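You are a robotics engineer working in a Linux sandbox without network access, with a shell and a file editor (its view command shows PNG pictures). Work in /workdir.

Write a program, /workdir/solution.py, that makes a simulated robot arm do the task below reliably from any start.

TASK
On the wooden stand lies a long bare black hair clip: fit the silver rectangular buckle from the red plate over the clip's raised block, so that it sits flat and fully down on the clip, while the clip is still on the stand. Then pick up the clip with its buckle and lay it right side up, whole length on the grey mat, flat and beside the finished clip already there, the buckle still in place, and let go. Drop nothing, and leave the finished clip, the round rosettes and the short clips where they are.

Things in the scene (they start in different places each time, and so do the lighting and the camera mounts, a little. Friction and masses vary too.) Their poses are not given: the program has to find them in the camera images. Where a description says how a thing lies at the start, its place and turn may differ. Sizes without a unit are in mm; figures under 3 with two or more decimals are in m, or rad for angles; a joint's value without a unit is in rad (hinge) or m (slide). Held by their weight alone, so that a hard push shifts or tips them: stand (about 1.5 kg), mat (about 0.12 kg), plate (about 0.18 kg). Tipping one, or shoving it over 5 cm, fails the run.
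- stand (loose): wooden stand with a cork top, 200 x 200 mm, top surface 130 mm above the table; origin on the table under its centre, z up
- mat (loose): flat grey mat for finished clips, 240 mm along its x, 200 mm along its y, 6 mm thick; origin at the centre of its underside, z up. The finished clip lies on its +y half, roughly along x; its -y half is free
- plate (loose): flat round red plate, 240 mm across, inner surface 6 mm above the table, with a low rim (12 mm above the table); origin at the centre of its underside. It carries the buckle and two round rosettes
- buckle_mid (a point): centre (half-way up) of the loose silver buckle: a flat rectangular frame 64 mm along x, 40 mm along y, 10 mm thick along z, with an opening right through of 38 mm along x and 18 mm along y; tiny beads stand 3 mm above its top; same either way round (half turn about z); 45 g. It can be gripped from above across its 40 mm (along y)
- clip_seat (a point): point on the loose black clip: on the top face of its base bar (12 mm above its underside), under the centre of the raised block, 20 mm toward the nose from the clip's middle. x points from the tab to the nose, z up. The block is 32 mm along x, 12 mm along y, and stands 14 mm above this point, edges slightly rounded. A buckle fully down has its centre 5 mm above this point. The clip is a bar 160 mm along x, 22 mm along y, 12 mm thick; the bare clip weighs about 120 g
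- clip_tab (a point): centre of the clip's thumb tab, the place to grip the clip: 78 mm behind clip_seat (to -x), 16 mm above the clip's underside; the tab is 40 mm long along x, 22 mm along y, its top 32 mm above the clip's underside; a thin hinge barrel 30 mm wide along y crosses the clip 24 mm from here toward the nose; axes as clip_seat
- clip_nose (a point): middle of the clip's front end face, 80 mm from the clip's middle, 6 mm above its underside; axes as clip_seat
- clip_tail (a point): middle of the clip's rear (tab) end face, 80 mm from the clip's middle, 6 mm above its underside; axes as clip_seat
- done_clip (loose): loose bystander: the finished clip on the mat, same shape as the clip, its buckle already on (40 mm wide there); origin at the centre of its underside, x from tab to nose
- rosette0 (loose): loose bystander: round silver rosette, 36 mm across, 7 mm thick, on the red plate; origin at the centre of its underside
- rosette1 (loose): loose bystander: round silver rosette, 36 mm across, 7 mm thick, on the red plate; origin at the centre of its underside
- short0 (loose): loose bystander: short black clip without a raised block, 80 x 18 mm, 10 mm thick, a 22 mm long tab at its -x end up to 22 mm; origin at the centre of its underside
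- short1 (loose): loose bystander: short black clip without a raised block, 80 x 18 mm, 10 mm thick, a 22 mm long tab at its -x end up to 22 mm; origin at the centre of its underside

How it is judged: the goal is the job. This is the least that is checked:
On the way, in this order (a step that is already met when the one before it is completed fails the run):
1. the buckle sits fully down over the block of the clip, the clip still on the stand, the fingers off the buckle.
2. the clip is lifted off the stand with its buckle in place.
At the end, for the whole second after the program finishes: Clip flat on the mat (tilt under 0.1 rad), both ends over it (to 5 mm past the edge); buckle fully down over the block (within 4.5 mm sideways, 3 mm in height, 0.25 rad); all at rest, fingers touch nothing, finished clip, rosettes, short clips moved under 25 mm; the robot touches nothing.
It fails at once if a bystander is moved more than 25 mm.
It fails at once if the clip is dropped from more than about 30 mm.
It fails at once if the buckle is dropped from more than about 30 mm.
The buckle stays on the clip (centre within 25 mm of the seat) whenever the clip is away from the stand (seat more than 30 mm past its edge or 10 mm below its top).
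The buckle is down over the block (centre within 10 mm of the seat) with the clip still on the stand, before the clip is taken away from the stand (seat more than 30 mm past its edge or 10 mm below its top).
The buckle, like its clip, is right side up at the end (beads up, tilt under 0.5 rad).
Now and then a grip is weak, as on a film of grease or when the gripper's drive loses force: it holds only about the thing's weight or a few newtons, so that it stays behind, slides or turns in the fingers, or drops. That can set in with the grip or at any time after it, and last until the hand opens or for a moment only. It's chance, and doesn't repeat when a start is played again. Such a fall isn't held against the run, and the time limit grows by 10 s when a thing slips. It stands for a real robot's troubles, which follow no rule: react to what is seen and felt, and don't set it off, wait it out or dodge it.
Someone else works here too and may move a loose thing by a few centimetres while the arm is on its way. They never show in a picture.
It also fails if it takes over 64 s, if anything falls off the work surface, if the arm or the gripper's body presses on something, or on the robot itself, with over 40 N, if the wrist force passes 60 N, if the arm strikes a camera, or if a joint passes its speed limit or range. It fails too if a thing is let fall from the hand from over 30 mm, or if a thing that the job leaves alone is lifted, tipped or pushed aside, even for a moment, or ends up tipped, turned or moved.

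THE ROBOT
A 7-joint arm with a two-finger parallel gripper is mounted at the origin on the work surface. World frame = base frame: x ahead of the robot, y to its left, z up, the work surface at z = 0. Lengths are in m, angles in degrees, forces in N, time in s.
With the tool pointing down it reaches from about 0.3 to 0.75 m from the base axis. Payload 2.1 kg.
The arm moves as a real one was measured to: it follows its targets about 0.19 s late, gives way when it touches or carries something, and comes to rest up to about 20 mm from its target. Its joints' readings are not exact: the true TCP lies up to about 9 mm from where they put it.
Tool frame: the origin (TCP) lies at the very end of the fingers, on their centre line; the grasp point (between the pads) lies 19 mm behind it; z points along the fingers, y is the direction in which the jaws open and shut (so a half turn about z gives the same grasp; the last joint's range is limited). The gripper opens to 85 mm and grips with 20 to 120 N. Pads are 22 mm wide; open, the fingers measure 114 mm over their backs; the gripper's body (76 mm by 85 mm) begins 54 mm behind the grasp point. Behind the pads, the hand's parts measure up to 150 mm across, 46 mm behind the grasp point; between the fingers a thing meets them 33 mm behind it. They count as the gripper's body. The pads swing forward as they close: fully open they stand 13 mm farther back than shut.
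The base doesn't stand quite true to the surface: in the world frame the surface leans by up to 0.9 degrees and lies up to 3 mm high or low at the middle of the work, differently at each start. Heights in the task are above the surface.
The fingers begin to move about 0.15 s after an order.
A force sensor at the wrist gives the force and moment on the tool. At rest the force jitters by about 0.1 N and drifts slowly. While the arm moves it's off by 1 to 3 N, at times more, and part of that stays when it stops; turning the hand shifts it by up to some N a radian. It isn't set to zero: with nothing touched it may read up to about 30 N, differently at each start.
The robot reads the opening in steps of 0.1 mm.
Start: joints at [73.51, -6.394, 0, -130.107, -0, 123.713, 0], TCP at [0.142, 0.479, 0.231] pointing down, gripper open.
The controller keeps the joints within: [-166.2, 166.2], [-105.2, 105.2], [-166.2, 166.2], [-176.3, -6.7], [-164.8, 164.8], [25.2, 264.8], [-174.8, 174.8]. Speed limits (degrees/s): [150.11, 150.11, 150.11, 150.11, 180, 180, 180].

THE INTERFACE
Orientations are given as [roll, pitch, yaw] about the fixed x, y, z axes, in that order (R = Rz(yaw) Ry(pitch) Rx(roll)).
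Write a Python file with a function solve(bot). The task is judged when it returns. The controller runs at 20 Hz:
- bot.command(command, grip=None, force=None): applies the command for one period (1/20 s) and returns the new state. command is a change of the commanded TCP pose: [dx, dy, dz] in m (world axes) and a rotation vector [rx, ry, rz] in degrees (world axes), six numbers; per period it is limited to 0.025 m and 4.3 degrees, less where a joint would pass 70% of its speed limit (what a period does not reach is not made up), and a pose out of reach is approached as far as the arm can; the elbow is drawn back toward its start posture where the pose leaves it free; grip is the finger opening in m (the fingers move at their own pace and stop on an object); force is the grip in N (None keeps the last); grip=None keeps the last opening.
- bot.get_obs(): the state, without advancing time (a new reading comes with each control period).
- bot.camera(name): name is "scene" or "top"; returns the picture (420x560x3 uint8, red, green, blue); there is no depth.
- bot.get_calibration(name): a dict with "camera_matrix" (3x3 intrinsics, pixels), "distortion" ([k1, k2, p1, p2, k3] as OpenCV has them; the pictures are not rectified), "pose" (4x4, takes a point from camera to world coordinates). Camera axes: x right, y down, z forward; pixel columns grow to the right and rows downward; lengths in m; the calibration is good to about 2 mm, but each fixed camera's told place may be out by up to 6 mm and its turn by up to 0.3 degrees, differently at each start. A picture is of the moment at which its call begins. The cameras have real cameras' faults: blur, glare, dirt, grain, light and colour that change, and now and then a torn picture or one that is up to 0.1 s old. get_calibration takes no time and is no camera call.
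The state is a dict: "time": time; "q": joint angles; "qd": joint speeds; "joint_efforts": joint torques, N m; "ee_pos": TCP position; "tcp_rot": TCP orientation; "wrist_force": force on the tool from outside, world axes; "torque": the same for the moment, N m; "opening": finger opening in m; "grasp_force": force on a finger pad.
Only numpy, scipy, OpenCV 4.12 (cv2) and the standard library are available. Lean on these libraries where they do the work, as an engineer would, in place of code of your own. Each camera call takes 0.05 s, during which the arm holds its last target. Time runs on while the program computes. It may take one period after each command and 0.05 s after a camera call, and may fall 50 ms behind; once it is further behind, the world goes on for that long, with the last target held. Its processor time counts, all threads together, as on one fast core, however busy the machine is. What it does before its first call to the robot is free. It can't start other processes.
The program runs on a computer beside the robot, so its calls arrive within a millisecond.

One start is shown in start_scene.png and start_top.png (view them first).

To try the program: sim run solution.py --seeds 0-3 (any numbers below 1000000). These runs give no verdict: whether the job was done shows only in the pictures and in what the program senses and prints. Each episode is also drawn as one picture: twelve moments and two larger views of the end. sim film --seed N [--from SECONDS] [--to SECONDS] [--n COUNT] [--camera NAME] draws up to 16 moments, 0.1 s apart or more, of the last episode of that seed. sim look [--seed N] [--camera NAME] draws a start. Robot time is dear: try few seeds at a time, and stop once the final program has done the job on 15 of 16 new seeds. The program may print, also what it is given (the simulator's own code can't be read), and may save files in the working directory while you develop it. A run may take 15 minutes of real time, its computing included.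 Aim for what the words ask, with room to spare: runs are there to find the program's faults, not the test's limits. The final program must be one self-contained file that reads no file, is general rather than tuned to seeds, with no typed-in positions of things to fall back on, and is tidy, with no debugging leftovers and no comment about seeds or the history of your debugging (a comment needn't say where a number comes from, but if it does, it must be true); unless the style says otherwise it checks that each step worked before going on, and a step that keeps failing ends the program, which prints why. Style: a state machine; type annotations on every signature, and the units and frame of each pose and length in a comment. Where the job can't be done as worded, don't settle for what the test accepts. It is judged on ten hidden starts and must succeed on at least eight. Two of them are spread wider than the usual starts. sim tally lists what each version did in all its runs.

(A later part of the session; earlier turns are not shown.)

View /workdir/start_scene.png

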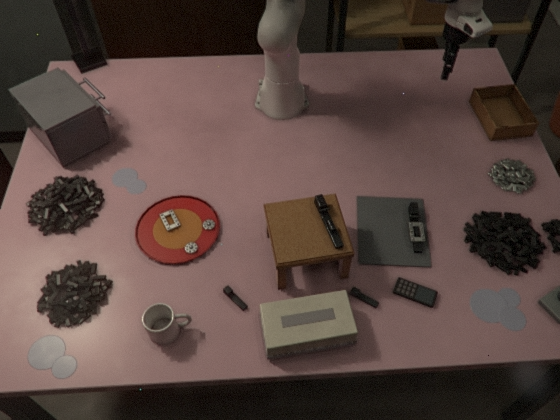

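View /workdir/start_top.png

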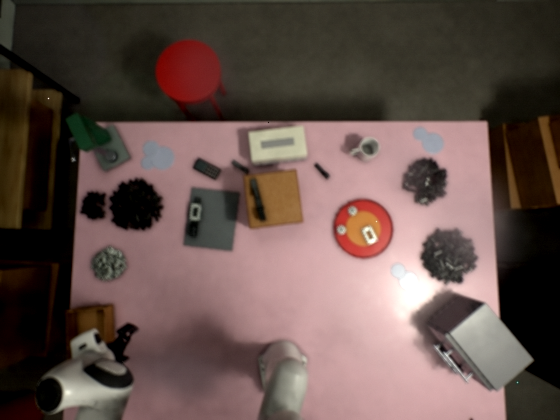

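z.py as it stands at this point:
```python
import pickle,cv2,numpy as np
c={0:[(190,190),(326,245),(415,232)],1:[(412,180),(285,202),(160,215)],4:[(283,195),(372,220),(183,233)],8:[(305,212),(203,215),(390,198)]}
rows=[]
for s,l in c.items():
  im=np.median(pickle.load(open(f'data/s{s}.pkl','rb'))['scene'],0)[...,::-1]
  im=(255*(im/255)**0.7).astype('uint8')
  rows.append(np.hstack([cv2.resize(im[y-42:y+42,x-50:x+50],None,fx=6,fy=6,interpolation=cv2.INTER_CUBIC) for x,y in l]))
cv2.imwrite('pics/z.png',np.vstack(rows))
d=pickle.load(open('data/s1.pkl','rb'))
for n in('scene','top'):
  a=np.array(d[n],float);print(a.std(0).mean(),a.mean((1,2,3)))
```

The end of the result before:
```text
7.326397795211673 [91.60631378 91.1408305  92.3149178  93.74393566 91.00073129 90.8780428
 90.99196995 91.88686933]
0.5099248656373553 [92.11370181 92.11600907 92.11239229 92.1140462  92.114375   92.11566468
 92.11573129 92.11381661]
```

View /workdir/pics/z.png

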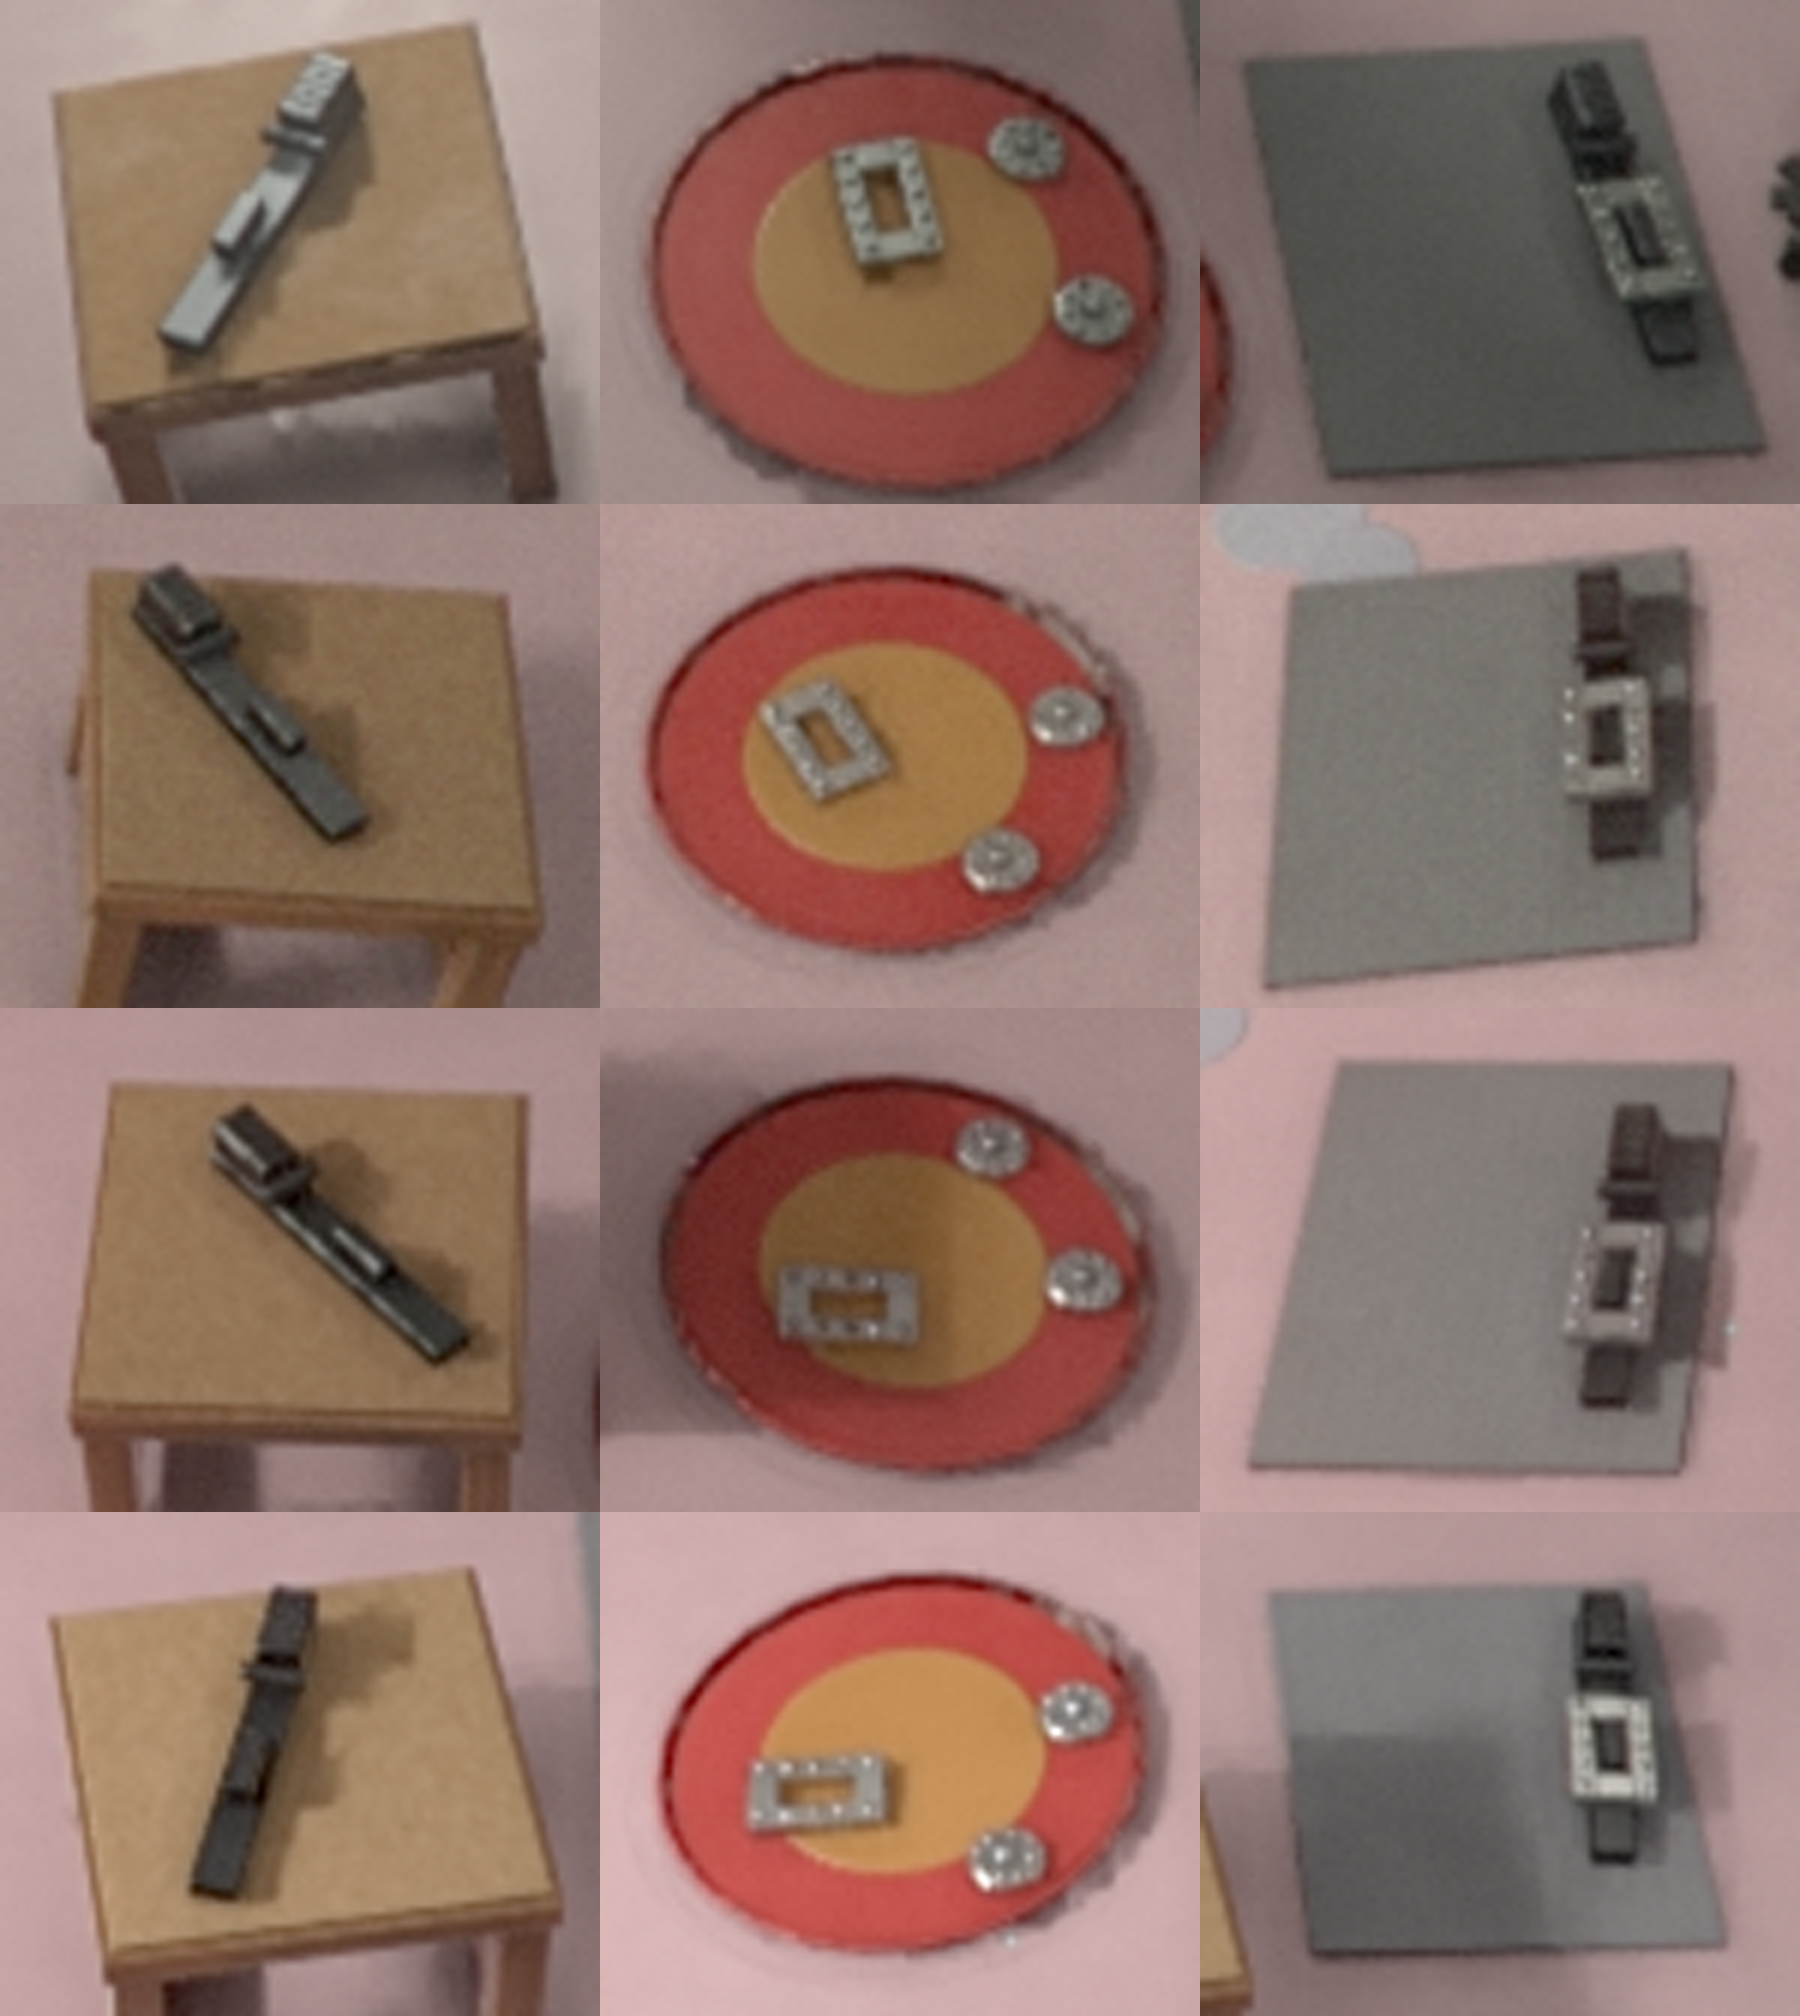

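```bash
cd /workdir; cat > z.py <<'E'
import pickle,cv2,numpy as np
rows=[]
for s in (0,2,3,5,8,11,12,13):
  d=pickle.load(open(f'data/s{s}.pkl','rb'))
  im=np.median(d['scene'][:3],0).astype('float32')[125:325]
  R,G,B=cv2.split(im); S=R+G+B+30
  f=[im[...,::-1],(R-G)/S*600+60,(G-B)/S*900+80,(R-(G+B)/2)/S*700+40]
  rows.append(np.hstack([np.clip(x if x.ndim==3 else np.dstack([x]*3),0,255).astype('uint8') for x in f]))
cv2.imwrite('pics/z.png',np.vstack(rows))
E
python3 z.py
```

View /workdir/pics/z.png

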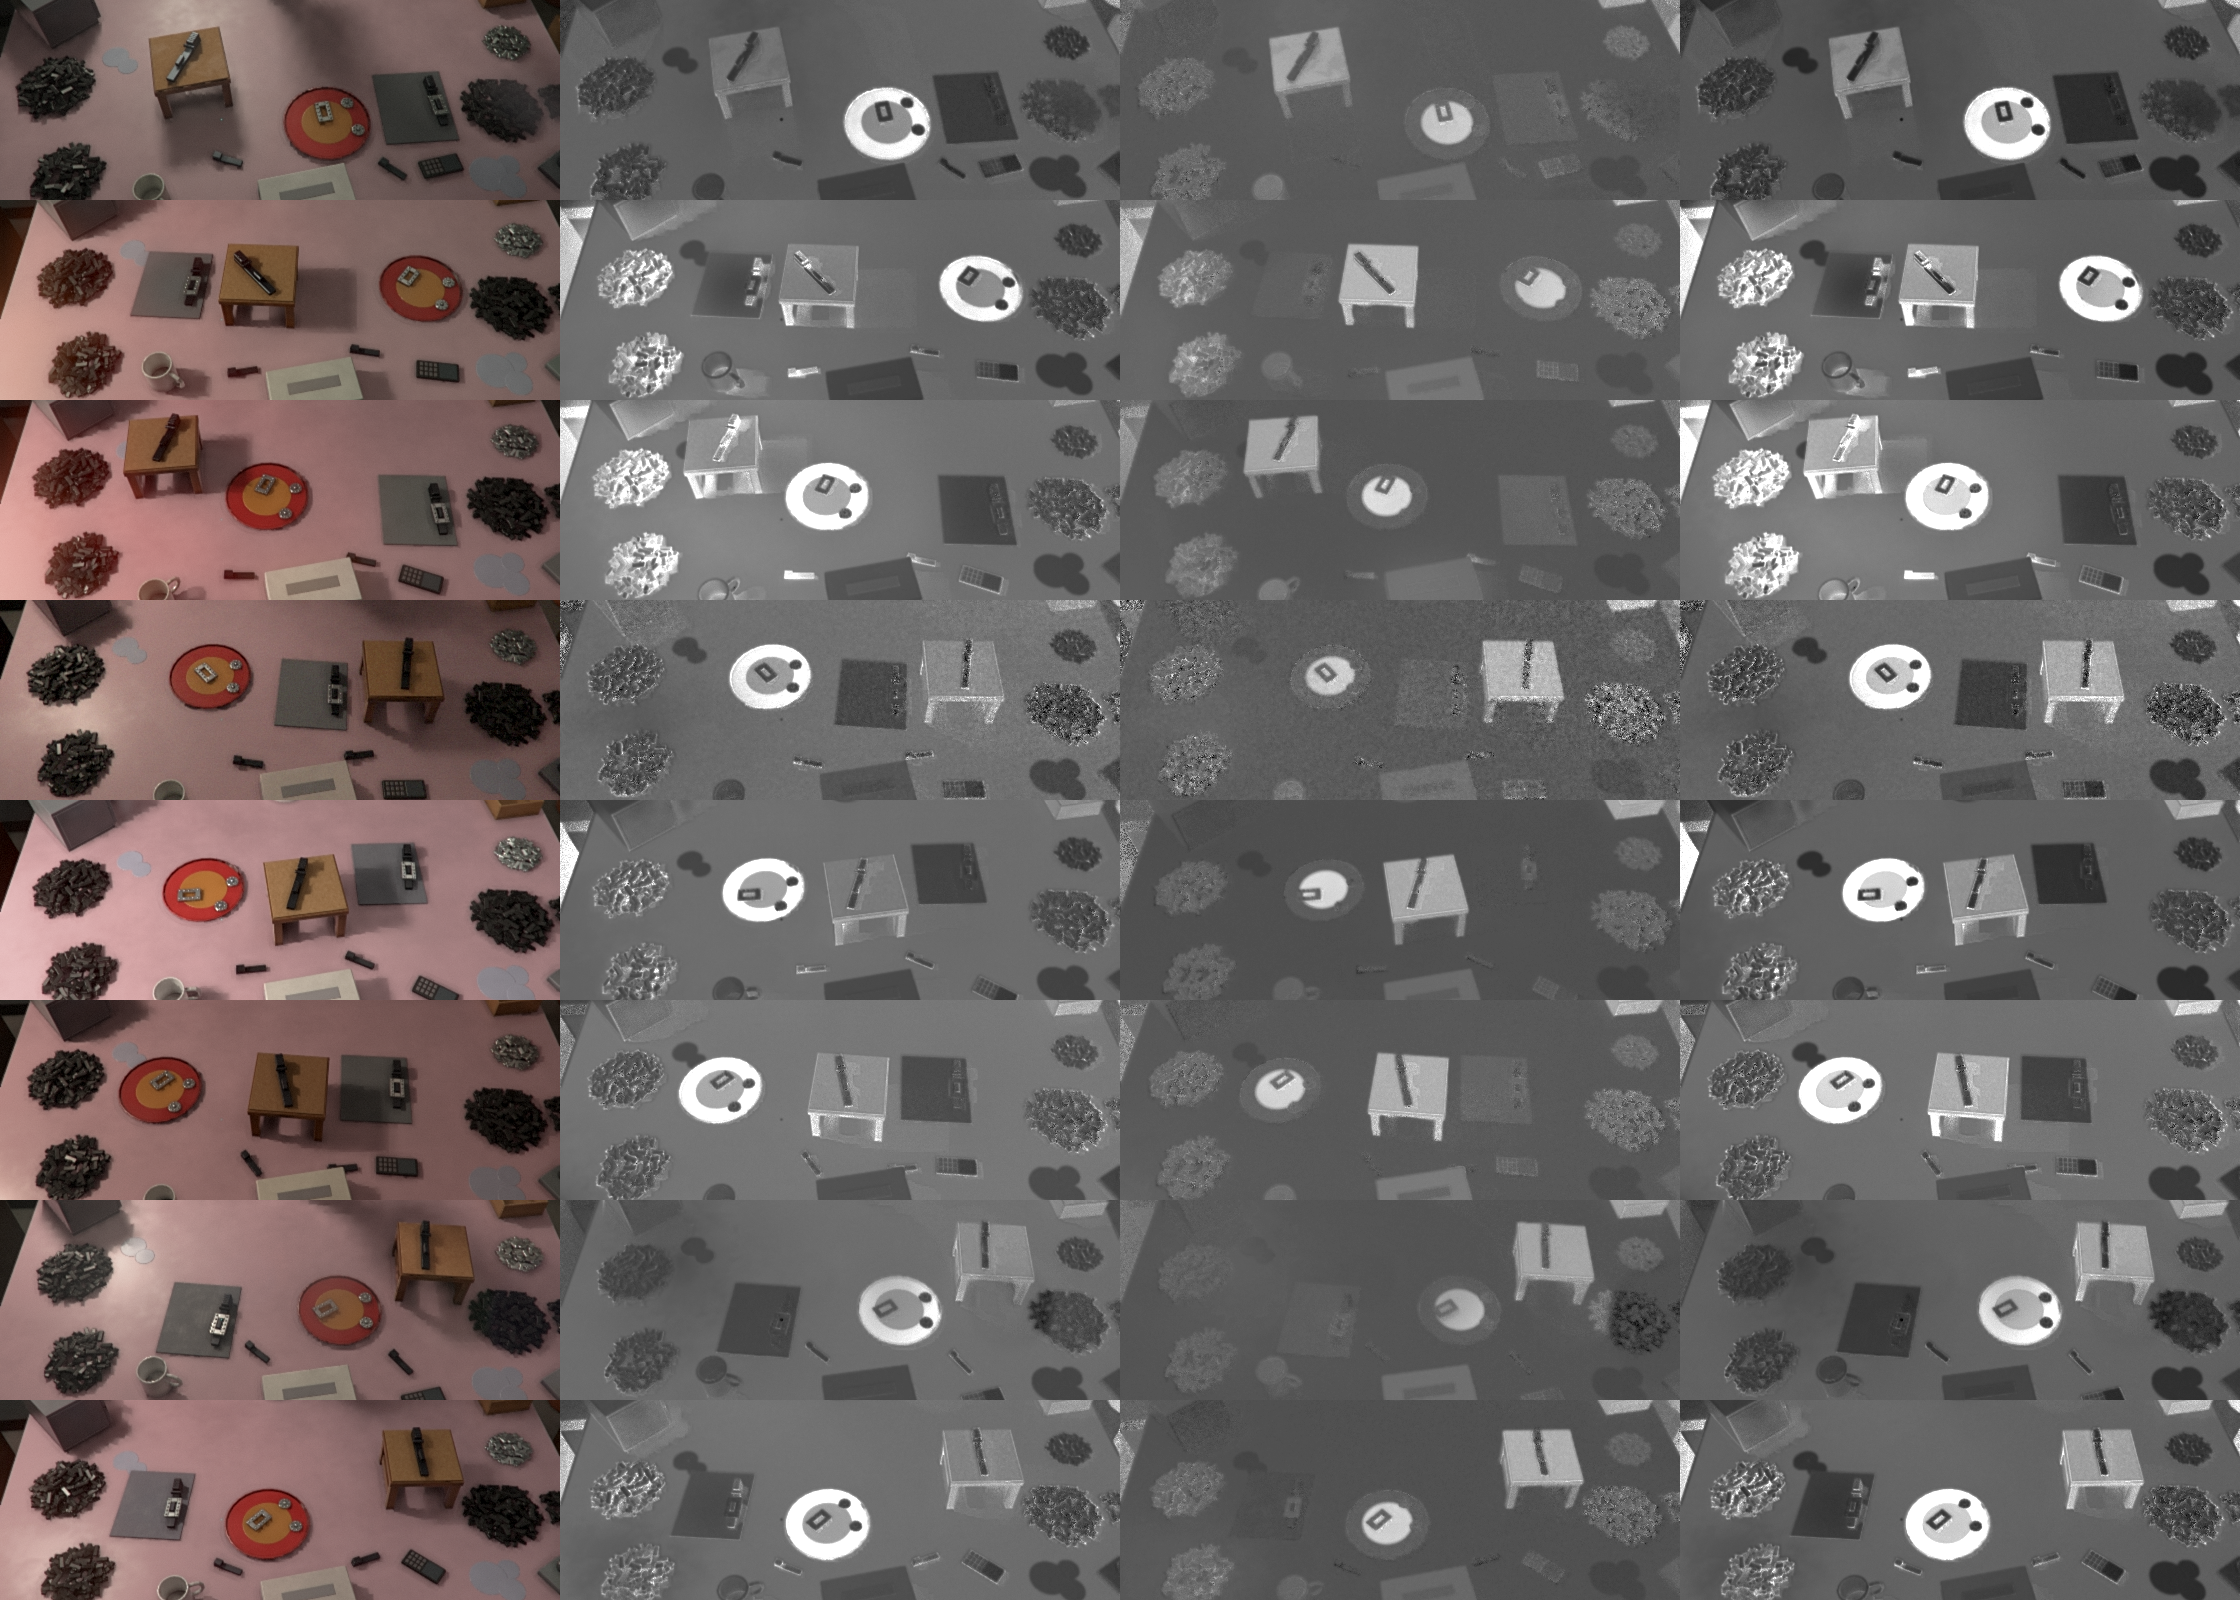

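```bash
cd /workdir; cat > vis.py <<'E'
from __future__ import annotations
from dataclasses import dataclass
from typing import Any, Callable, Sequence
import cv2
import numpy as np
from scipy.spatial.transform import Rotation
cv2.setNumThreads(1)
Array = np.ndarray
PLATE_Z, STAND_Z, MAT_Z = 0.006, 0.130, 0.006

def rz(yaw):
    return Rotation.from_euler("z", yaw).as_matrix()

class Camera:
    def __init__(self, cal):
        self.K = np.array(cal["camera_matrix"], float)
        pose = np.array(cal["pose"], float)
        self.centre = pose[:3, 3]
        self.P = self.K @ np.linalg.inv(pose)[:3]
        self.maps = cv2.initUndistortRectifyMap(self.K, np.array(cal["distortion"], float), None, self.K, (560, 420), cv2.CV_32FC1)
    def develop(self, frames):
        a, b, c = frames
        med = np.maximum(np.minimum(a, b), np.minimum(np.maximum(a, b), c))
        return cv2.remap(med, *self.maps, cv2.INTER_CUBIC).astype(np.float32)
    def project(self, pts):
        h = pts @ self.P[:, :3].T + self.P[:, 3]
        return h[..., :2] / h[..., 2:]
    def plan_view(self, img, corner, z, size, res):
        to_world = np.array([[0, res, corner[0]], [res, 0, corner[1]], [0, 0, z], [0, 0, 1]])
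        return cv2.warpPerspective(img, self.P @ to_world, (int(size[1]/res), int(size[0]/res)), flags=cv2.INTER_LINEAR | cv2.WARP_INVERSE_MAP, borderMode=cv2.BORDER_REPLICATE)

def match(cam, feature, z, centre, span, res, reach, shape, yaws):
    n = int(np.ceil(reach/res))
    corner = np.asarray(centre[:2]) - np.asarray(span) - n*res
    view = cam.plan_view(feature, corner, z, 2*(np.asarray(span)+n*res)+res, res)
    gx, gy = np.mgrid[-n:n+1, -n:n+1]*res
    best = (-np.inf, None)
    for yaw in yaws:
        c, s = np.cos(yaw), np.sin(yaw)
        pos, neg = shape(c*gx+s*gy, c*gy-s*gx)
        k = (pos/pos.sum() - neg/neg.sum()).astype(np.float32)
        _, score, _, (j, i) = cv2.minMaxLoc(cv2.matchTemplate(view, k, cv2.TM_CCORR))
        if score > best[0]:
            best = (score, np.array([*(corner+res*(np.array([i, j])+n)), z, yaw]))
    return best[1], best[0]

def rect(x, y, a, b):
    return (np.abs(x) <= a/2) & (np.abs(y) <= b/2)
def framed(a, b, m):
    return lambda x, y: (rect(x, y, a, b), rect(x, y, a+2*m, b+2*m) & ~rect(x, y, a, b))
def disc(r, m):
    return lambda x, y: (np.hypot(x, y) <= r, (np.hypot(x, y) > r) & (np.hypot(x, y) <= r+m))
def buckle_shape(x, y):
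    frame = rect(x, y, .064, .040) & ~rect(x, y, .038, .018)
    return frame, rect(x, y, .076, .052) & ~frame
WORK_C, WORK_S = (0.55, 0.0), (0.25, 0.55)
def shades(img):
    r, g, b = cv2.split(cv2.GaussianBlur(img, (0, 0), 1.0))
    t = r+g+b+30
    return (r-g)/t, (g-b)/t, t
def find_plate(cam, img):
    r, g, b = cv2.split(img)
    red = np.clip((r-g)/(r+g+b+90), 0, .3)
    def ring(x, y):
        d = np.hypot(x, y)
        return (d > .07) & (d < .118), (d > .122) & (d < .14)
    return match(cam, red, PLATE_Z, WORK_C, WORK_S, .005, .14, ring, [0.0])
def find_stand(cam, img):
    _, yellow, _ = shades(img)
    return match(cam, np.clip(yellow, 0, .09), STAND_Z, WORK_C, WORK_S, .006, .165, framed(.2, .2, .018), np.radians(np.arange(-45, 45, 6)))
def find_mat(cam, img):
    red, _, t = shades(img)
    table = cam.plan_view(np.dstack([red, t]), (0.3, -0.5), 0, (.5, 1.0), .01).reshape(-1, 2)
    tr, tt = np.median(table, 0)
    grey = np.clip((tr-red)/.05, 0, 1)*np.clip(t/tt/.15-1.5, 0, 1)
    return match(cam, grey.astype(np.float32), MAT_Z, WORK_C, WORK_S, .006, .18, framed(.24, .2, .015), np.radians(np.arange(-90, 90, 5)))

def box(x0, x1, y0, y1, z0, z1):
    return np.array([[x, y, z] for z in (z0, z1) for x, y in ((x0, y0), (x1, y0), (x1, y1), (x0, y1))])/1000
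BUCKLE = [np.array([box(-32, 32, 9, 20, 0, 10), box(-32, 32, -20, -9, 0, 10), box(19, 32, -20, 20, 0, 10), box(-32, -19, -20, 20, 0, 10)])]
CLIP = [np.array([box(-80, 80, -11, 11, 0, 12)]), np.array([box(-78, -38, -11, 11, 12, 32)]), np.array([box(-38, -30, -15, 15, 12, 20)]), np.array([box(4, 36, -6, 6, 12, 26)])]
def place(model, pose):
    R = rz(pose[3])
    if len(pose) > 4:
        R = R @ Rotation.from_euler("y", pose[4]).as_matrix()
    return [part @ R.T + pose[:3] for part in model]
E
cat > t1.py <<'E'
from vis import *
import pickle,time
rows=[]
for s in range(14):
  d=pickle.load(open(f'data/s{s}.pkl','rb')); cam=Camera(d['scene_cal']); t=time.time(); img=cam.develop(d['scene'][:3])
  p,sp=find_plate(cam,img); st,ss=find_stand(cam,img); m,sm=find_mat(cam,img)
  b,sb=match(cam,img[...,2].copy(),.016,p,(.085,.085),.002,.046,buckle_shape,np.radians(np.arange(-90,90,7.5)))
  c,sc=match(cam,img[...,2]-img[...,0],.144,st,(.07,.07),.003,.095,framed(.165,.026,.01),np.radians(np.arange(-90,90,5)))
  print(s,round(time.time()-t,2),*[f'{np.round(a,3)} {x:.2f}' for a,x in((p,sp),(st,ss),(m,sm),(b,sb),(c,sc))])
  o=cv2.resize(img[...,::-1],None,fx=2,fy=2).astype('uint8').copy()
  for mod,q in (([box(-100,100,-100,100,0,0)[None]],st),([box(-120,120,-100,100,0,0)[None]],m),([box(-120,120,-120,120,0,0)[None]],p),([box(-32,32,-20,20,0,0)[None]],b),([box(-80,80,-11,11,0,0)[None]],c)):
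    for part in place(mod,q):
      for bx in part: cv2.polylines(o,[np.int32(cam.project(bx[4:])*2+1)],True,(0,255,0),1)
  rows.append(o[220:620,160:1000])
cv2.imwrite('pics/z.png',np.vstack([np.hstack(rows[i:i+2]) for i in range(0,14,2)]))
E
python3 t1.py
```

View /workdir/pics/z.png

```text
0 0.15 [0.605 0.105 0.006 0.   ] 0.15 [ 0.45  -0.256  0.13   0.157] 0.05 [0.576 0.356 0.006 0.   ] 0.90 [0.576 0.1   0.016 0.131] 43.23 [ 0.449 -0.263  0.144 -0.349] 27.63
1 0.12 [ 0.425 -0.015  0.006  0.   ] 0.19 [ 0.462  0.344  0.13  -0.157] 0.05 [ 0.456 -0.382  0.006  0.087] 0.74 [ 0.424 -0.046  0.016  0.393] 35.93 [0.452 0.319 0.144 0.436] 22.82
2 0.14 [0.52  0.365 0.006 0.   ] 0.15 [ 0.534 -0.094  0.13  -0.157] 0.06 [ 0.798  0.026  0.006 -1.484] 0.63 [ 0.481  0.338  0.016 -0.654] 45.75 [ 0.542 -0.11   0.144  0.611] 33.33
3 0.11 [ 0.52  -0.08   0.006  0.   ] 0.18 [ 0.414 -0.364  0.13   0.052] 0.06 [ 0.798  0.02   0.006 -1.484] 0.62 [ 0.485 -0.085  0.016 -0.524] 33.56 [ 0.407 -0.35   0.144 -0.262] 23.70
4 0.11 [0.5   0.255 0.006 0.   ] 0.17 [ 0.48   0.002  0.13  -0.157] 0.06 [ 0.492 -0.298  0.006 -0.087] 0.79 [0.527 0.224 0.016 1.44 ] 25.96 [0.482 0.013 0.144 0.611] 28.89
5 0.11 [ 0.43  -0.24   0.006  0.   ] 0.17 [ 0.534  0.29   0.13  -0.052] 0.05 [ 0.504  0.056  0.006 -0.087] 0.80 [ 0.427 -0.253  0.016  0.654] 55.55 [ 0.527  0.301  0.144 -0.262] 29.52
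6 0.11 [ 0.53  -0.31   0.006  0.   ] 0.18 [ 0.546  0.362  0.13  -0.052] 0.04 [0.606 0.026 0.006 0.   ] 0.80 [ 0.499 -0.325  0.016  0.262] 32.41 [ 0.539  0.343  0.144 -0.524] 31.41
7 0.12 [0.43  0.09  0.006 0.   ] 0.17 [ 0.438  0.404  0.13  -0.052] 0.05 [ 0.618 -0.256  0.006  0.087] 0.82 [ 0.409  0.071  0.016 -0.916] 32.73 [0.443 0.412 0.144 0.698] 19.51
8 0.11 [ 0.445 -0.27   0.006  0.   ] 0.19 [0.558 0.02  0.13  0.052] 0.07 [0.42  0.278 0.006 0.   ] 0.82 [ 0.47  -0.309  0.016 -1.571] 43.94 [ 0.563  0.001  0.144 -0.262] 37.89
9 0.09 [0.46  0.065 0.006 0.   ] 0.17 [0.516 0.308 0.13  0.052] 0.04 [ 0.48  -0.22   0.006  0.087] 0.80 [0.415 0.06  0.016 1.309] 27.32 [0.509 0.361 0.144 0.349] 32.11
10 0.09 [0.54  0.055 0.006 0.   ] 0.18 [ 0.414  0.38   0.13  -0.157] 0.05 [ 0.51  -0.352  0.006  0.087] 0.81 [0.541 0.016 0.016 1.309] 36.92 [ 0.419  0.358  0.144 -0.611] 28.30
11 0.1 [ 0.45  -0.38   0.006  0.   ] 0.18 [ 0.552 -0.004  0.13  -0.157] 0.06 [ 0.48   0.242  0.006 -0.087] 0.85 [ 0.425 -0.377  0.016 -0.785] 31.83 [ 0.545 -0.023  0.144  0.087] 28.30
12 0.13 [0.565 0.12  0.006 0.   ] 0.11 [ 0.462  0.38   0.13  -0.157] 0.06 [ 0.582 -0.268  0.006 -0.175] 0.69 [ 0.566  0.079  0.016 -1.047] 24.82 [ 0.458  0.355  0.144 -0.175] 32.82
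13 0.1 [ 0.575 -0.07   0.006  0.   ] 0.19 [ 0.48   0.368  0.13  -0.052] 0.06 [ 0.48  -0.394  0.006 -0.175] 0.68 [ 0.572 -0.093  0.016 -0.785] 46.81 [ 0.479  0.364  0.144 -0.087] 31.09
```

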